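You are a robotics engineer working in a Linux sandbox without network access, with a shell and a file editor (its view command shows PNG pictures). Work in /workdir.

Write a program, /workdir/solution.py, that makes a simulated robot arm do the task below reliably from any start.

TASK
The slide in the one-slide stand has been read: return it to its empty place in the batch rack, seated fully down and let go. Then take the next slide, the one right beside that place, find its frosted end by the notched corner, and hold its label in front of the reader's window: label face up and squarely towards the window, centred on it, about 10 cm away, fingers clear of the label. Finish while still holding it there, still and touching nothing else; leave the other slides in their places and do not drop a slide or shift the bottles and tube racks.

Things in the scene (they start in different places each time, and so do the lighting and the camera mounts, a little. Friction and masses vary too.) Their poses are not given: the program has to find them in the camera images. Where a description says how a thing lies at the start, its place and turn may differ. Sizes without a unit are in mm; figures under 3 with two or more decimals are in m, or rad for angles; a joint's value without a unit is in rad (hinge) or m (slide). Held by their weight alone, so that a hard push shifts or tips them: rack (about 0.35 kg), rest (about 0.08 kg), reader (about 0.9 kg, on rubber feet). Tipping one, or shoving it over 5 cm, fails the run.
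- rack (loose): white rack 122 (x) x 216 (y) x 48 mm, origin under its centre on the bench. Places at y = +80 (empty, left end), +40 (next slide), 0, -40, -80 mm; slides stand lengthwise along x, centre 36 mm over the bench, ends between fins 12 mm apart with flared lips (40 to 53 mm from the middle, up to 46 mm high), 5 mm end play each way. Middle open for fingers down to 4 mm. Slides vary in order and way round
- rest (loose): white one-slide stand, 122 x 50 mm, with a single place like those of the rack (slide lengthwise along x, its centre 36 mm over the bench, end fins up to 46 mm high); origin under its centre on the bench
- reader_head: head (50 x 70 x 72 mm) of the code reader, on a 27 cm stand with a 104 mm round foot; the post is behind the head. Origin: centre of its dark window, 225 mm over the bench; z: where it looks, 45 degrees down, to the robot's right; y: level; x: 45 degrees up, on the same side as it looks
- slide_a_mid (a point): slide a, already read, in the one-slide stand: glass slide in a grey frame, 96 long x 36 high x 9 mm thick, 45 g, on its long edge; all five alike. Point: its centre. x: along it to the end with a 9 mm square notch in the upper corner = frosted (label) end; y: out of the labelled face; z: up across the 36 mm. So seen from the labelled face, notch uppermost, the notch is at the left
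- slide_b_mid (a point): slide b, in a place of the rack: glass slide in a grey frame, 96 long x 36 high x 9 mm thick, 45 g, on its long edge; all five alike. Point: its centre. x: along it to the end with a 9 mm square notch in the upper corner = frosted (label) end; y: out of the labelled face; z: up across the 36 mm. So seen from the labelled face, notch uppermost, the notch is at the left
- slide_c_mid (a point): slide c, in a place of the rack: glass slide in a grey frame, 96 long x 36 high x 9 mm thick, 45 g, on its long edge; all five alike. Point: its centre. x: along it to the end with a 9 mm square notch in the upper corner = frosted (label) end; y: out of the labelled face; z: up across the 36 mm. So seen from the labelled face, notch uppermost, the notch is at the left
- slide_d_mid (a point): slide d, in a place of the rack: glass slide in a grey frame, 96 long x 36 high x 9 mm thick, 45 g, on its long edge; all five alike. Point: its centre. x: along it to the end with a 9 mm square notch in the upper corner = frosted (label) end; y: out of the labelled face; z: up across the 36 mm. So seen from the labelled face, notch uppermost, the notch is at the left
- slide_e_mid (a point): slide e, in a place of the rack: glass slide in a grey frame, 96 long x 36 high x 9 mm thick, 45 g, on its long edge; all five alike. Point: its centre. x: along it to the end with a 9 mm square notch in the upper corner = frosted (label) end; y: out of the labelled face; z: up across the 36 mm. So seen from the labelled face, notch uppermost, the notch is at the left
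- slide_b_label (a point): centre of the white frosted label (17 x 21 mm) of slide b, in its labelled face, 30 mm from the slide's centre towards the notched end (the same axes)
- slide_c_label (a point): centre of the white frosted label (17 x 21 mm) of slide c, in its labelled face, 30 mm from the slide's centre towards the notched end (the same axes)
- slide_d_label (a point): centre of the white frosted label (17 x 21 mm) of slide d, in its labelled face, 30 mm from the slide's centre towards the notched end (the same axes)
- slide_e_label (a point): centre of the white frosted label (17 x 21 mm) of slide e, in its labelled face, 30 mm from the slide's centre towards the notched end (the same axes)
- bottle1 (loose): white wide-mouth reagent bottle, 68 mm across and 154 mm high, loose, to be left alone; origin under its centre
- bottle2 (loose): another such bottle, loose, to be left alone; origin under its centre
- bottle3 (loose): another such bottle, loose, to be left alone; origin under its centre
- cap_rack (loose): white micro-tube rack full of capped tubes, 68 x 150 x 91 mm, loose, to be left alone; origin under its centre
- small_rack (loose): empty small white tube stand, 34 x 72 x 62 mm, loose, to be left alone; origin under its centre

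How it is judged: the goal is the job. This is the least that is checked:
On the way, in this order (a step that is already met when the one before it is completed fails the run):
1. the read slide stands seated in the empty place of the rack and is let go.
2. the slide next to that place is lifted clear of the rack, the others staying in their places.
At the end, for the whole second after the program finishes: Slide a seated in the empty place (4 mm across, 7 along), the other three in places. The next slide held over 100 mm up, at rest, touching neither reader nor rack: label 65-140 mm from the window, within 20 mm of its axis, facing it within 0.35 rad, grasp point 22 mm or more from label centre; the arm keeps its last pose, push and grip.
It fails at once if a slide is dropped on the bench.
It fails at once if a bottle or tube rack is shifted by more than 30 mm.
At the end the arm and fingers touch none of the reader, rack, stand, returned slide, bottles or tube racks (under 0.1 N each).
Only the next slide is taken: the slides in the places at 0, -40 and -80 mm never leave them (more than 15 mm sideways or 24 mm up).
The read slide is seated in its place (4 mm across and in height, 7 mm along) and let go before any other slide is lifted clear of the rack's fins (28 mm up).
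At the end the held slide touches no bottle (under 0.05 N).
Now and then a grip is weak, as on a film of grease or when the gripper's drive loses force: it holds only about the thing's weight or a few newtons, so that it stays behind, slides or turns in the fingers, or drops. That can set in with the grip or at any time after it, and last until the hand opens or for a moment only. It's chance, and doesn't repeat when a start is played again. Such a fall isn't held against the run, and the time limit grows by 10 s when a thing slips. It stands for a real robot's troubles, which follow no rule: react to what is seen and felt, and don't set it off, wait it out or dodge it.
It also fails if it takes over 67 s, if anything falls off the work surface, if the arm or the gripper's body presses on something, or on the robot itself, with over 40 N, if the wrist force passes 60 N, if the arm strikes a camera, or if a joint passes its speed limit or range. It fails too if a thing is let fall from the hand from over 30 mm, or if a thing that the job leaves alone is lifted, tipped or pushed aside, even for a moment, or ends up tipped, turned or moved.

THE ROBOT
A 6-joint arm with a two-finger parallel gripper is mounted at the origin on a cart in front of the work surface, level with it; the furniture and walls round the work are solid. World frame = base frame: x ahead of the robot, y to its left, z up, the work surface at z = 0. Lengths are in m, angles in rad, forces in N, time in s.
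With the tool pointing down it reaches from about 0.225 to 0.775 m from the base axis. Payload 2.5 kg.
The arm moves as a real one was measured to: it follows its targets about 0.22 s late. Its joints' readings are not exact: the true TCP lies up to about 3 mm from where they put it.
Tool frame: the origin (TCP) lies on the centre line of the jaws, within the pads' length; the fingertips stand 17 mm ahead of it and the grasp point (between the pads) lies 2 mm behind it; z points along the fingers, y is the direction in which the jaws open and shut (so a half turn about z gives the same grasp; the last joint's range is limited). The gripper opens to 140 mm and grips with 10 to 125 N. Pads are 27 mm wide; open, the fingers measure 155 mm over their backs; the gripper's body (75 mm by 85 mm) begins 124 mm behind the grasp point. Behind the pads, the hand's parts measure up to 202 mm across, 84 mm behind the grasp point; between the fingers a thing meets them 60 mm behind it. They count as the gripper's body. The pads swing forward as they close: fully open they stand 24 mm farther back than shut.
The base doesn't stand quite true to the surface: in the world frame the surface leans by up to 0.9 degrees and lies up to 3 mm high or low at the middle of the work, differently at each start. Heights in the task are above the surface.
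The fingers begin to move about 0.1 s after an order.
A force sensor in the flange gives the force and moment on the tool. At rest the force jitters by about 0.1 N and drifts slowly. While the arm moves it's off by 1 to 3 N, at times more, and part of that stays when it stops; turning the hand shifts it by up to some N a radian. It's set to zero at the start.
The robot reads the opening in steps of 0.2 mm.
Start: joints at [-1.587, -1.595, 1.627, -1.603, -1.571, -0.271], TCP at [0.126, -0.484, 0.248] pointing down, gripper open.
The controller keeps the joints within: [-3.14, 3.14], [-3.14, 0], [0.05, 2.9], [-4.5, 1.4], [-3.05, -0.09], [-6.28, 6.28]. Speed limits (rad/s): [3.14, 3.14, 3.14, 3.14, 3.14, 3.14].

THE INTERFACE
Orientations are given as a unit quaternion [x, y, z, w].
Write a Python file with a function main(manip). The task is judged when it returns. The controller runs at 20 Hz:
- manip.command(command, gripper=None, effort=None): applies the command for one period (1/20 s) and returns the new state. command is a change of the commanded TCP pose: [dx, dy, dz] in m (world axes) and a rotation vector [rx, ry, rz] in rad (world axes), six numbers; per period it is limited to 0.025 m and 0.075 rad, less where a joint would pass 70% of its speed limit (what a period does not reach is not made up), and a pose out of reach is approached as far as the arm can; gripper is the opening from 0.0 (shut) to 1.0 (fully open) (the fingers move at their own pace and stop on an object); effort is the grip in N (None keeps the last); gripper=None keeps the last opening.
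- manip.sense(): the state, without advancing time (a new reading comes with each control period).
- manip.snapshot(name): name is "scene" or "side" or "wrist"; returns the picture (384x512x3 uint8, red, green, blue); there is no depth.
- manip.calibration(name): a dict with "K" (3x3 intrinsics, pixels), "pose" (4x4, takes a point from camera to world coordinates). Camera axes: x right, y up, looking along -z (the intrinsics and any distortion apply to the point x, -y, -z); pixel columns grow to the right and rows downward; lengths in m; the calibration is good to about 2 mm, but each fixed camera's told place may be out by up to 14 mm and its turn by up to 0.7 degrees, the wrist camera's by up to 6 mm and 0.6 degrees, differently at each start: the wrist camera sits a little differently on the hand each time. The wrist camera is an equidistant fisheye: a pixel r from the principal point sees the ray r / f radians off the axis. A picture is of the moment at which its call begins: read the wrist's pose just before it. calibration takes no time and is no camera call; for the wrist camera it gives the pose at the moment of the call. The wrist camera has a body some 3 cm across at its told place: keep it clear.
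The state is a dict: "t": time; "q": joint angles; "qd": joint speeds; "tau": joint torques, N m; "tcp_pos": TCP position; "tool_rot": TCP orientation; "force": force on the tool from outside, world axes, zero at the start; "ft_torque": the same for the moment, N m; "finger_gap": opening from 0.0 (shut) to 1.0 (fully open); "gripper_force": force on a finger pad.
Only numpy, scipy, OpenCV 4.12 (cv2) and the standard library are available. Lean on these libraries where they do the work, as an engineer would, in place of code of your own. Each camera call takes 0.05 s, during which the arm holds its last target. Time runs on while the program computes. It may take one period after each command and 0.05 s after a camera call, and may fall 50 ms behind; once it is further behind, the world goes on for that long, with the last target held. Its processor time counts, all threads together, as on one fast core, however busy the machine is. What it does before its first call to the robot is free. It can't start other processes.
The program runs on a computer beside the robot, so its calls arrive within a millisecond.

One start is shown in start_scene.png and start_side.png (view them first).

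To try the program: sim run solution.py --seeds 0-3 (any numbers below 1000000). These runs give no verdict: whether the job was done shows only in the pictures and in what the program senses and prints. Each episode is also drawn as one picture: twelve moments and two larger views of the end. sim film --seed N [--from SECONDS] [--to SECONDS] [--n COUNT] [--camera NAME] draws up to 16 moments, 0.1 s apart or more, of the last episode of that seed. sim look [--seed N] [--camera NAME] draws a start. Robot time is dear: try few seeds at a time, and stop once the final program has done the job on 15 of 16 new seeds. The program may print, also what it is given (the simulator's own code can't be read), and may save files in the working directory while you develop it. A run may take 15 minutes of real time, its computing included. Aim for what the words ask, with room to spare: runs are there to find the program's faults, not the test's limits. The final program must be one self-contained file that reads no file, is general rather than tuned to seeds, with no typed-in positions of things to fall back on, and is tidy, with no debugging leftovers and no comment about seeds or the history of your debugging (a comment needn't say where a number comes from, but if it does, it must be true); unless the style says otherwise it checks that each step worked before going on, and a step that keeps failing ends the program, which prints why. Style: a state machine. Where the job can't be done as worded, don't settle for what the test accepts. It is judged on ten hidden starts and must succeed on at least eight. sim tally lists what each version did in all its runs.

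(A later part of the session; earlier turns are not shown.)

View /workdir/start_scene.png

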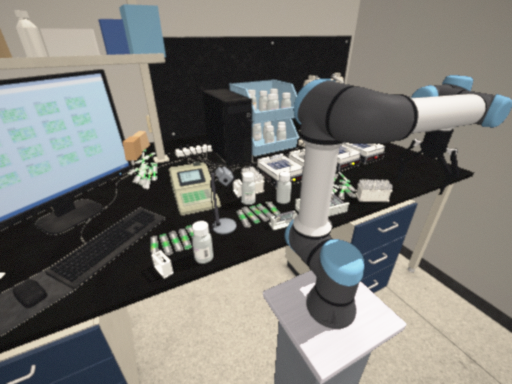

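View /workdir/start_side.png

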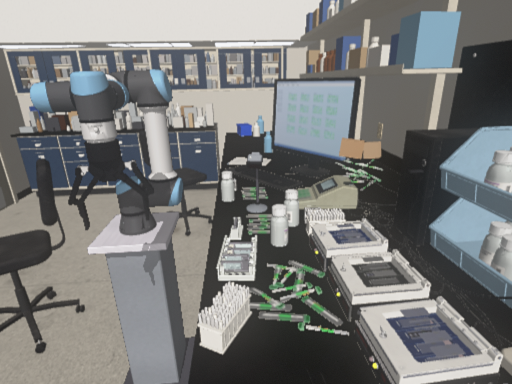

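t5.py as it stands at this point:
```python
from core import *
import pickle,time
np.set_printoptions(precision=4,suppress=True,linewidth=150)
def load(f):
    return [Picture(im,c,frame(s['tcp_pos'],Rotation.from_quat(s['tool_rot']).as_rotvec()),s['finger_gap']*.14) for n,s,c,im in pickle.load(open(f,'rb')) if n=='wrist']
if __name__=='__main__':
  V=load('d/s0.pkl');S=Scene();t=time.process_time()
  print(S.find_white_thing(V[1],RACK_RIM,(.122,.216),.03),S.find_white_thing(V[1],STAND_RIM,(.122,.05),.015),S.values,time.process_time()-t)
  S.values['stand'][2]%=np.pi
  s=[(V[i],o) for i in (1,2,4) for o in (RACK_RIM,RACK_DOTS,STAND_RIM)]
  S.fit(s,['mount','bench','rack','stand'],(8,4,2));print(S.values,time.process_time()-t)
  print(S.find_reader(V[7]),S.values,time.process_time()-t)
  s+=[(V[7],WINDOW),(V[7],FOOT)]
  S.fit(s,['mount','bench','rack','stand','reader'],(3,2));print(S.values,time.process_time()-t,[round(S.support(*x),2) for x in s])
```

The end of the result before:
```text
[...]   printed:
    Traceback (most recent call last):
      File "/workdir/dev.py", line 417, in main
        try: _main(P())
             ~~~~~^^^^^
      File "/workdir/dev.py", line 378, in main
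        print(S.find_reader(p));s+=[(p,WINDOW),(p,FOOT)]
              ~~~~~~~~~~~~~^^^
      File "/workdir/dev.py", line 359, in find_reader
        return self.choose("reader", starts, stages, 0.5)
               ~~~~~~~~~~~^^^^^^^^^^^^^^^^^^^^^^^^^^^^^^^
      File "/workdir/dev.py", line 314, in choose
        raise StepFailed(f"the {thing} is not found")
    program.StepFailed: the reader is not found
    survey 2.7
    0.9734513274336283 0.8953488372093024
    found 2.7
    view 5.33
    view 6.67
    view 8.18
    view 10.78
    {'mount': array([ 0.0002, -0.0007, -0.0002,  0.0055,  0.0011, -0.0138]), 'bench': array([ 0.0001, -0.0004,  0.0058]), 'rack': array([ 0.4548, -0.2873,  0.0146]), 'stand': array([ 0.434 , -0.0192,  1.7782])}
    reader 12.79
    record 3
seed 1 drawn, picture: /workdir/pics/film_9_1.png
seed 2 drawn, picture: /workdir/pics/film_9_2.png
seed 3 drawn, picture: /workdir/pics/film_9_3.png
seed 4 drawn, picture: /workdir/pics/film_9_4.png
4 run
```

```bash
cd /workdir; cat > t7.py <<'E'
from t5 import *
rows=[]
for k in (1,2,3,4,5):
    o=pickle.load(open(f'd/r{k}.pkl','rb'));p=load(f'd/r{k}.pkl')[5]
    rows.append(np.vstack([o[5][3][:250,:,::-1],cv2.cvtColor(np.clip(cv2.GaussianBlur(p.redness,(0,0),1.5)+50,0,255).astype('u1'),8)[:250],o[3][3][:250,:,::-1]])[:,100:])
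cv2.imwrite('d/m.png',np.hstack(rows))
E
python3 t7.py
```

View /workdir/d/m.png

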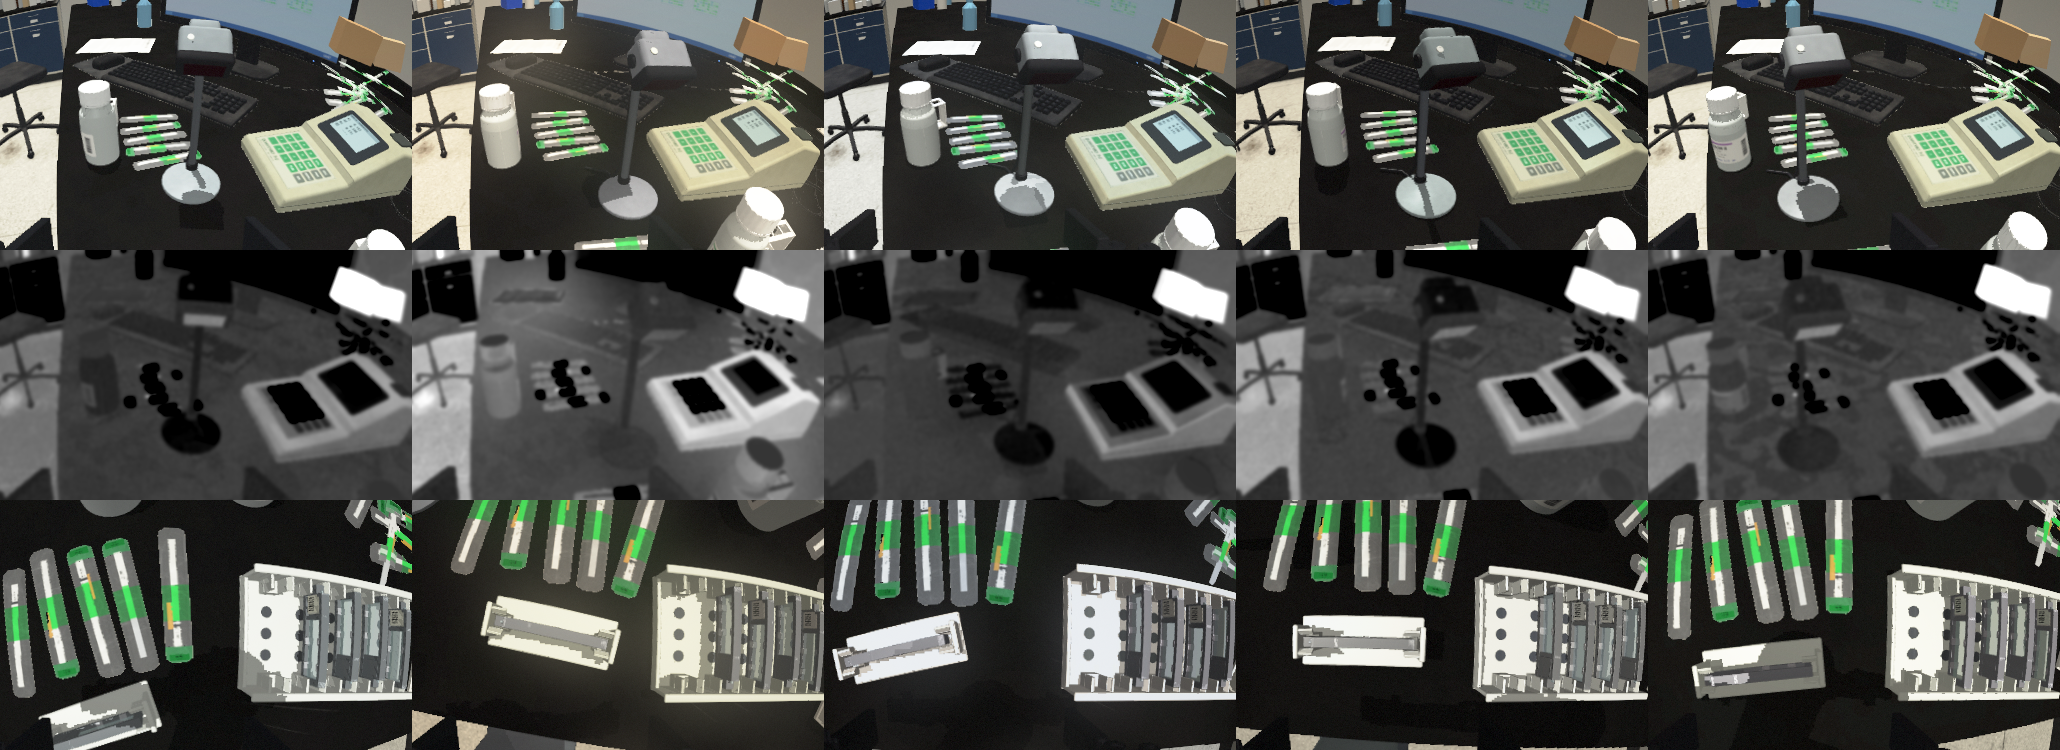

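```bash
cd /workdir; cat > t8.py <<'E'
from t5 import *
def scene(k):
    V=load(f'd/r{k}.pkl');S=Scene()
    S.find_white_thing(V[0],RACK_RIM,(.122,.216),.03),S.find_white_thing(V[0],STAND_RIM,(.122,.05),.015);S.values['stand'][2]%=np.pi
    S.fit([(p,o) for p in V[:5] for o in (RACK_RIM,RACK_DOTS,STAND_RIM)],['mount','bench','rack','stand'],(8,4,2));return V,S
def rect(p,cam,P): 
    uv=p.project(cam,P).astype('f4');return cv2.remap(p.rgb,uv[...,0],uv[...,1],cv2.INTER_CUBIC)[...,::-1].clip(0,255).astype('u1')
if __name__=='__main__':
  rows=[];SS={}
  for k in (1,2,3,4,5):
    V,S=scene(k);SS[k]=S.values
    y,x=np.mgrid[-.015:.04:.00025,-.06:.06:.00025];P=np.dstack([x,y,0*x+.054])
    F=S.pose('rack')@frame((0,.04,0))
    r=[rect(V[i],S.camera(V[i],F),P) for i in (1,2,3)]+[rect(V[4],S.camera(V[4],S.pose('stand')),P)]
    rows.append(np.hstack(r))
  pickle.dump(SS,open('d/SS.pkl','wb'))
  cv2.imwrite('d/m.png',np.vstack(rows))
  rows=[]
  for k,rd in ((1,[0.5467,0.1726,-0.3181]),(4,[0.5451,0.1217,0.1346]),(5,[0.4992,0.1361,0.0678])):
    V=load(f'd/r{k}.pkl');S=Scene();S.values=dict(SS[k],reader=np.array(rd));p=V[5]
    S.fit([(p,FOOT),(p,WINDOW)],['reader'],(4,2))
    z,x=np.mgrid[.3:-.02:-.0004,-.06:.06:.0004];rows.append(rect(p,S.camera(p,S.pose('reader')),np.dstack([x,0*x+.075,z])))
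    z,x=np.mgrid[.12:-.2:-.0004,-.06:.06:.0004];rows.append(rect(p,S.camera(p,S.pose('reader')),np.array([0,0,.225])+.025*READER_UP+x[...,None]*[1,0,0]-z[...,None]*READER_LOOK))
  cv2.imwrite('d/z.png',(255*(np.hstack(rows)/255)**.6).astype('u1'))
E
OPENBLAS_NUM_THREADS=1 python3 t8.py
```

View /workdir/d/m.png

View /workdir/d/z.png

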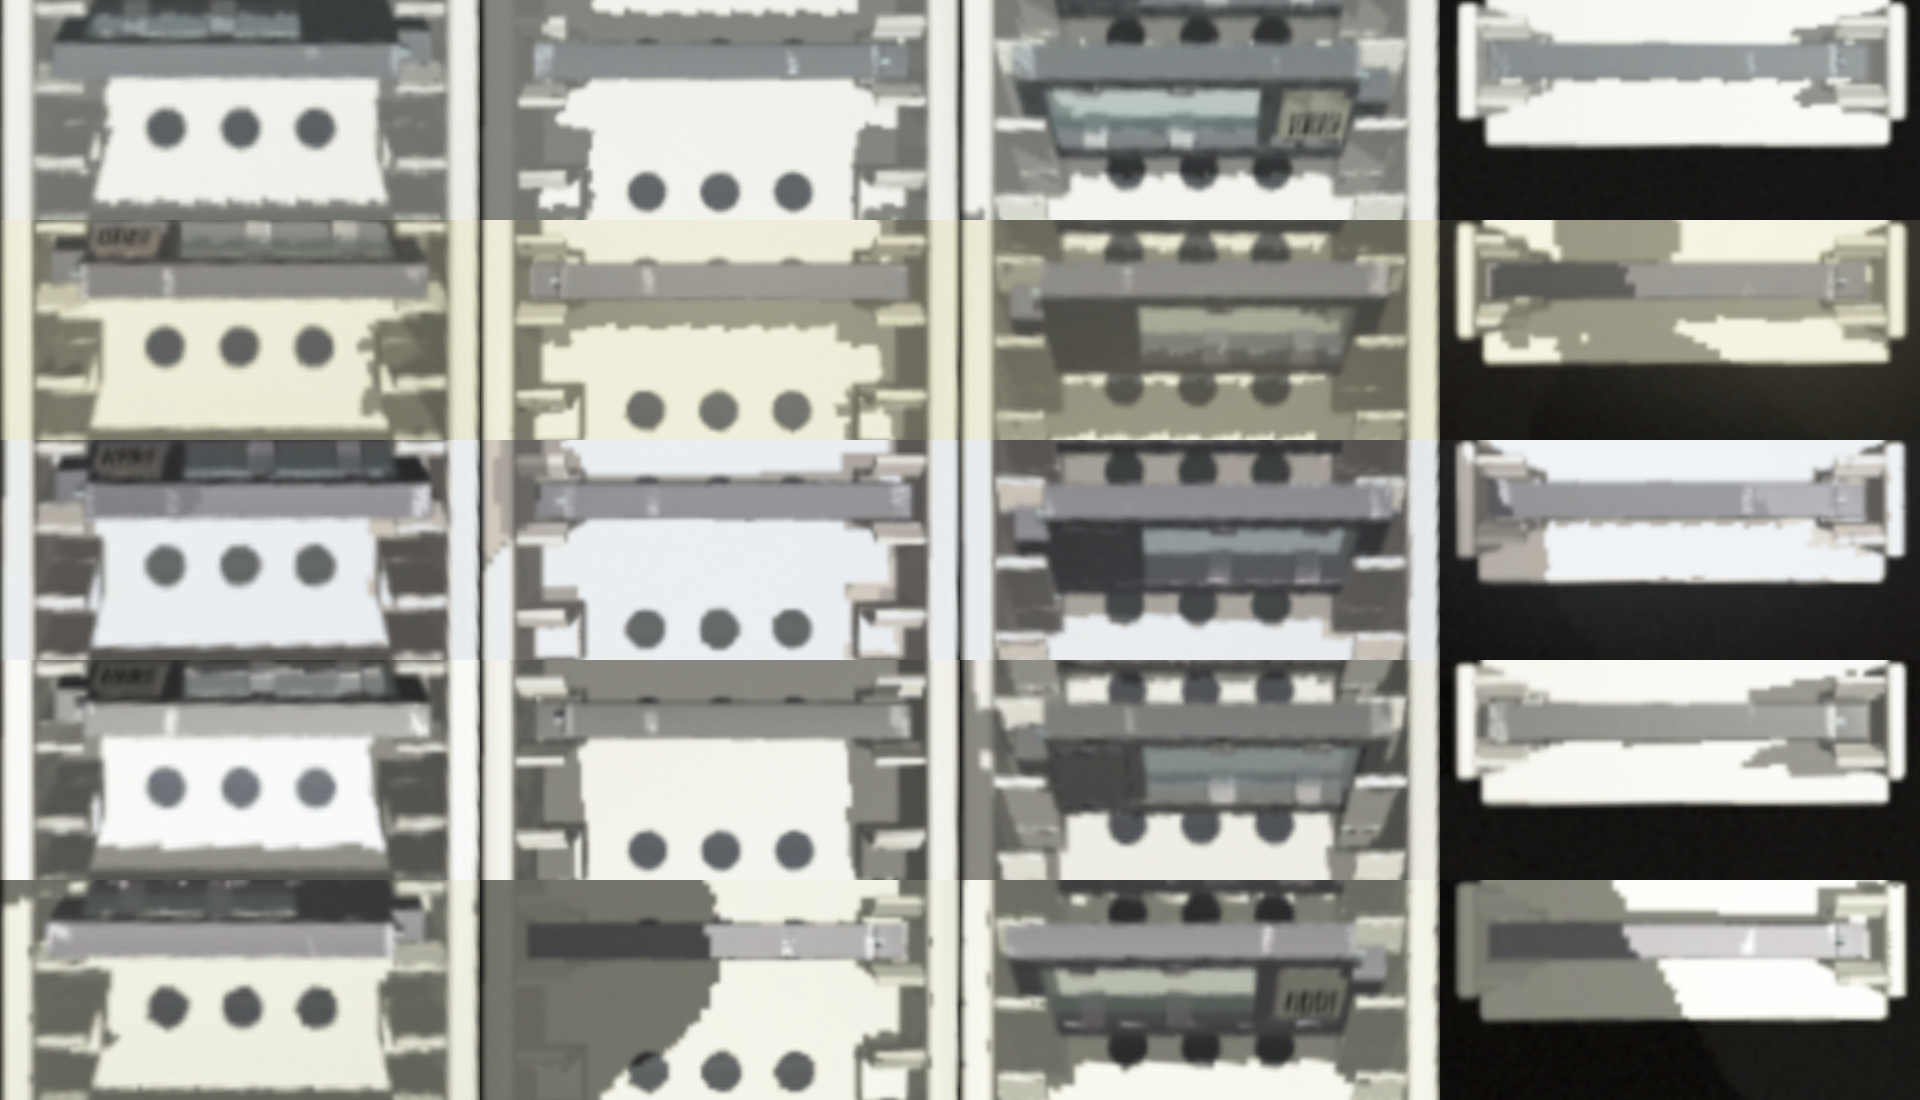

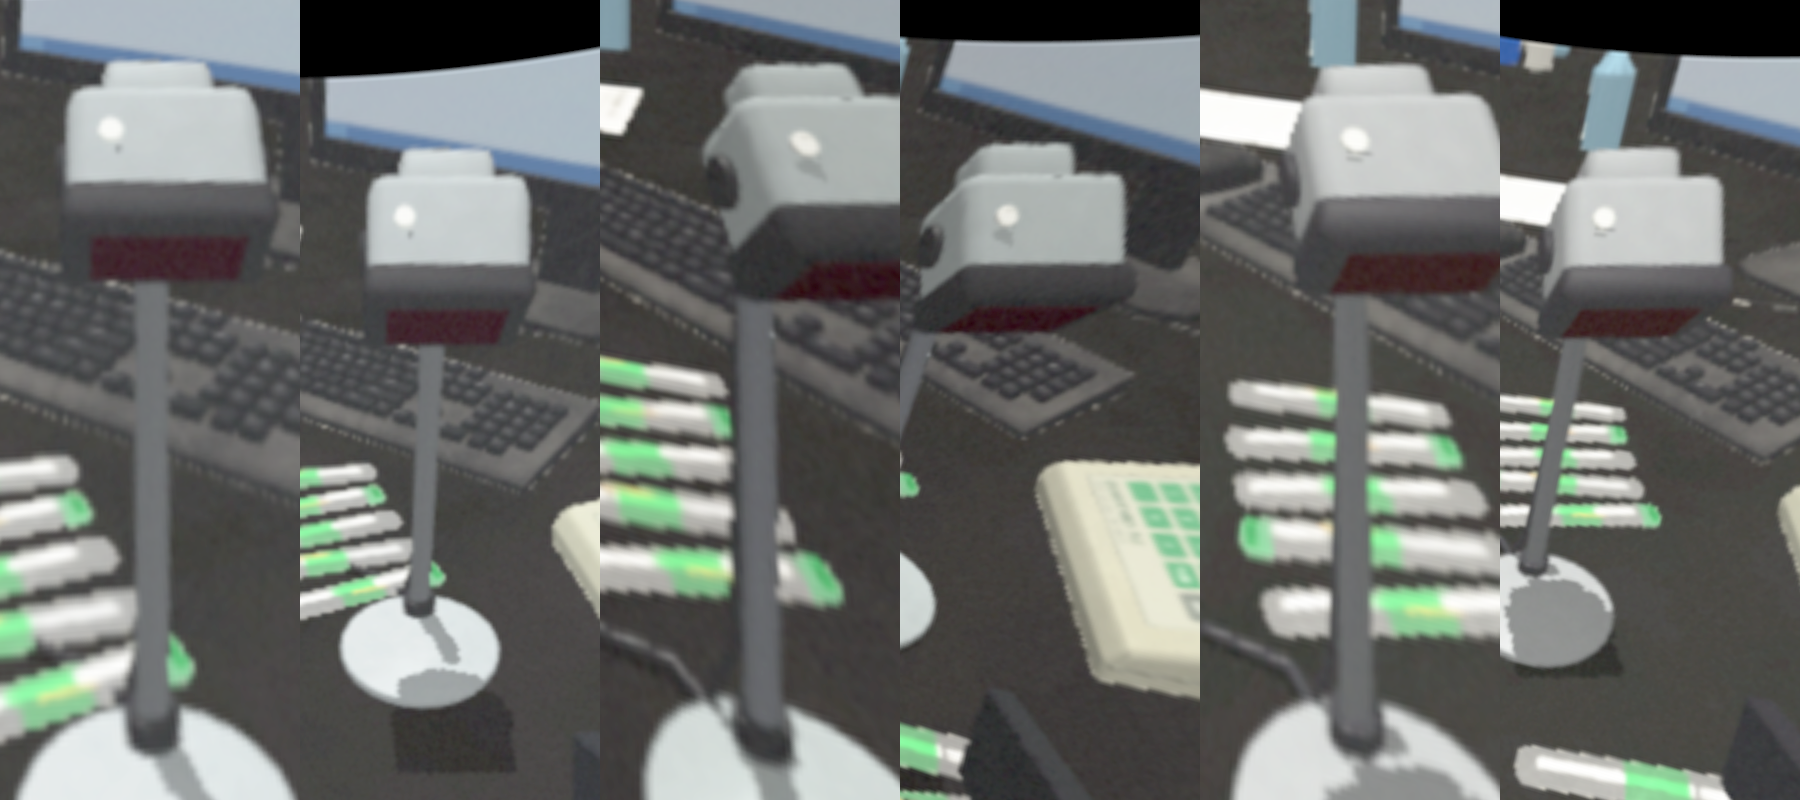

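```bash
cd /workdir; python3 - <<'E'
import pickle,numpy as np,cv2
z=[]
for k in (4,5):
  o=pickle.load(open(f'd/r{k}.pkl','rb'))[6:]
  z.append(np.hstack([cv2.resize((255*(o[i][3][135:325,220:285,::-1]/255)**.7).astype('u1'),None,fx=4,fy=4,interpolation=cv2.INTER_CUBIC) for i in (2,3,4,5,8,9,10)]))
cv2.imwrite('d/z.png',np.vstack(z))
l=pickle.load(open('d/l4.pkl','rb'))
for s in l:
  if 15<s['t']<16.6 or 21.5<s['t']<23.2: print(round(s['t'],2),round(s['finger_gap']*140,1),round(s['gripper_force'],1),s['force'].round(1),round(s['tcp_pos'][2]*1000,2))
E
```

View /workdir/d/z.png

```text
15.01 28.1 0.0 [-4.3  2.1  0.7] 66.28
15.06 28.1 0.0 [-4.   2.4  0.3] 60.26
15.11 28.1 0.0 [-4.9  2.4  0.1] 54.75
15.16 28.1 0.0 [-4.1  2.8 -0.3] 50.06
15.21 28.1 0.0 [-3.5  2.9 -0.7] 46.43
15.26 28.1 0.0 [-3.9  2.5 -0.5] 43.82
15.31 28.1 0.0 [-3.5  2.5  0.2] 42.12
15.36 28.1 0.0 [-3.8  2.8  0.4] 40.9
15.41 28.1 0.0 [-3.2  2.3  0.7] 40.08
15.46 28.1 0.0 [-3.6  2.5  0.6] 39.56
15.51 28.1 0.0 [-3.8  2.9  1. ] 39.24
15.56 28.1 0.0 [-4.1  2.5  0.9] 39.02
15.61 28.1 0.0 [-3.9  2.7  1. ] 38.88
15.66 28.1 0.0 [-3.9  2.6  0.7] 38.79
15.76 28.1 0.0 [-3.9  2.7  0.9] 38.7
15.81 28.1 0.0 [-3.7  2.6  0.5] 38.68
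15.86 18.1 0.0 [-4.   2.6  0.8] 38.67
15.91 8.1 26.1 [-2.9  2.5  4.2] 38.69
15.96 8.1 26.0 [-4.   2.9  2.5] 38.74
16.01 8.1 26.0 [-4.1  2.7  2.4] 38.74
16.06 8.1 26.0 [-4.1  2.8  2.6] 38.74
16.11 8.1 26.0 [-4.2  2.6  2.6] 38.74
16.16 8.1 26.0 [-4.2  2.9  2.6] 38.74
16.26 8.1 26.0 [-4.1  2.8  2.2] 38.74
16.31 8.1 25.9 [-3.9  2.7  0.7] 38.77
16.36 8.1 25.8 [-3.9  2.7 -0.3] 39.0
16.41 8.1 25.8 [-3.7  2.4 -0.9] 39.87
16.46 8.1 25.8 [-3.8  2.4 -1.4] 41.63
16.51 8.1 25.8 [-3.5  1.8 -1.3] 44.43
16.56 8.1 25.8 [-4.   2.1 -1.2] 48.27
21.51 8.1 25.8 [-0.6  3.  -0.3] 40.72
21.56 8.1 25.8 [-0.7  2.9 -0.3] 40.41
21.61 8.1 25.8 [-0.7  2.8 -0.4] 40.08
21.66 8.1 25.8 [-0.5  2.6  0.1] 39.71
21.71 8.1 25.8 [-0.4  2.8  0.1] 39.34
21.76 8.1 25.8 [-0.5  2.8 -0.2] 38.95
21.81 8.1 25.8 [-0.6  2.7 -0.3] 38.57
21.86 8.1 25.8 [-0.4  2.3 -0.1] 38.17
21.91 8.1 25.8 [-0.5  2.  -0.4] 37.78
21.96 8.1 25.8 [-0.4  2.  -0. ] 37.38
22.01 8.1 26.9 [-2.4  3.  10. ] 37.2
22.06 8.1 27.6 [-3.7  3.7 15.4] 37.12
22.11 8.1 28.0 [-4.9  4.4 19.4] 37.07
22.16 8.1 27.9 [-5.   4.3 18.6] 37.08
22.21 8.1 27.4 [-3.1  3.7 13.9] 37.14
22.26 8.1 26.8 [-1.5  2.5  8.7] 37.2
22.31 8.1 26.4 [-0.1  2.   5.1] 37.23
22.36 8.1 26.2 [0.2 1.7 3.4] 37.26
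22.41 8.1 26.2 [0.2 1.5 2.9] 37.29
22.46 8.1 26.1 [-0.1  1.6  2.5] 37.3
22.51 8.1 26.1 [-0.2  1.8  2.1] 37.31
22.61 8.1 26.1 [-0.3  1.8  1.5] 37.31
22.66 8.1 26.1 [-0.1  1.8  1.4] 37.32
22.71 18.0 0.0 [-0.6  2.2  0.3] 37.23
22.76 23.7 0.0 [-0.5  1.9  0.4] 37.2
22.81 24.0 0.0 [-0.4  2.1  0.2] 37.2
22.86 24.0 0.0 [-0.5  2.2  0.3] 37.2
22.91 24.0 0.0 [-0.7  2.   0.2] 37.2
22.96 24.0 0.0 [-0.8  2.1  0.1] 37.2
23.01 24.0 0.0 [-0.5  2.1  0.2] 37.2
23.06 24.0 0.0 [-0.6  1.9  0.4] 37.2
23.11 24.0 0.0 [-0.6  1.7  0.2] 37.25
23.16 24.0 0.0 [-0.6  2.   0.2] 37.55
```

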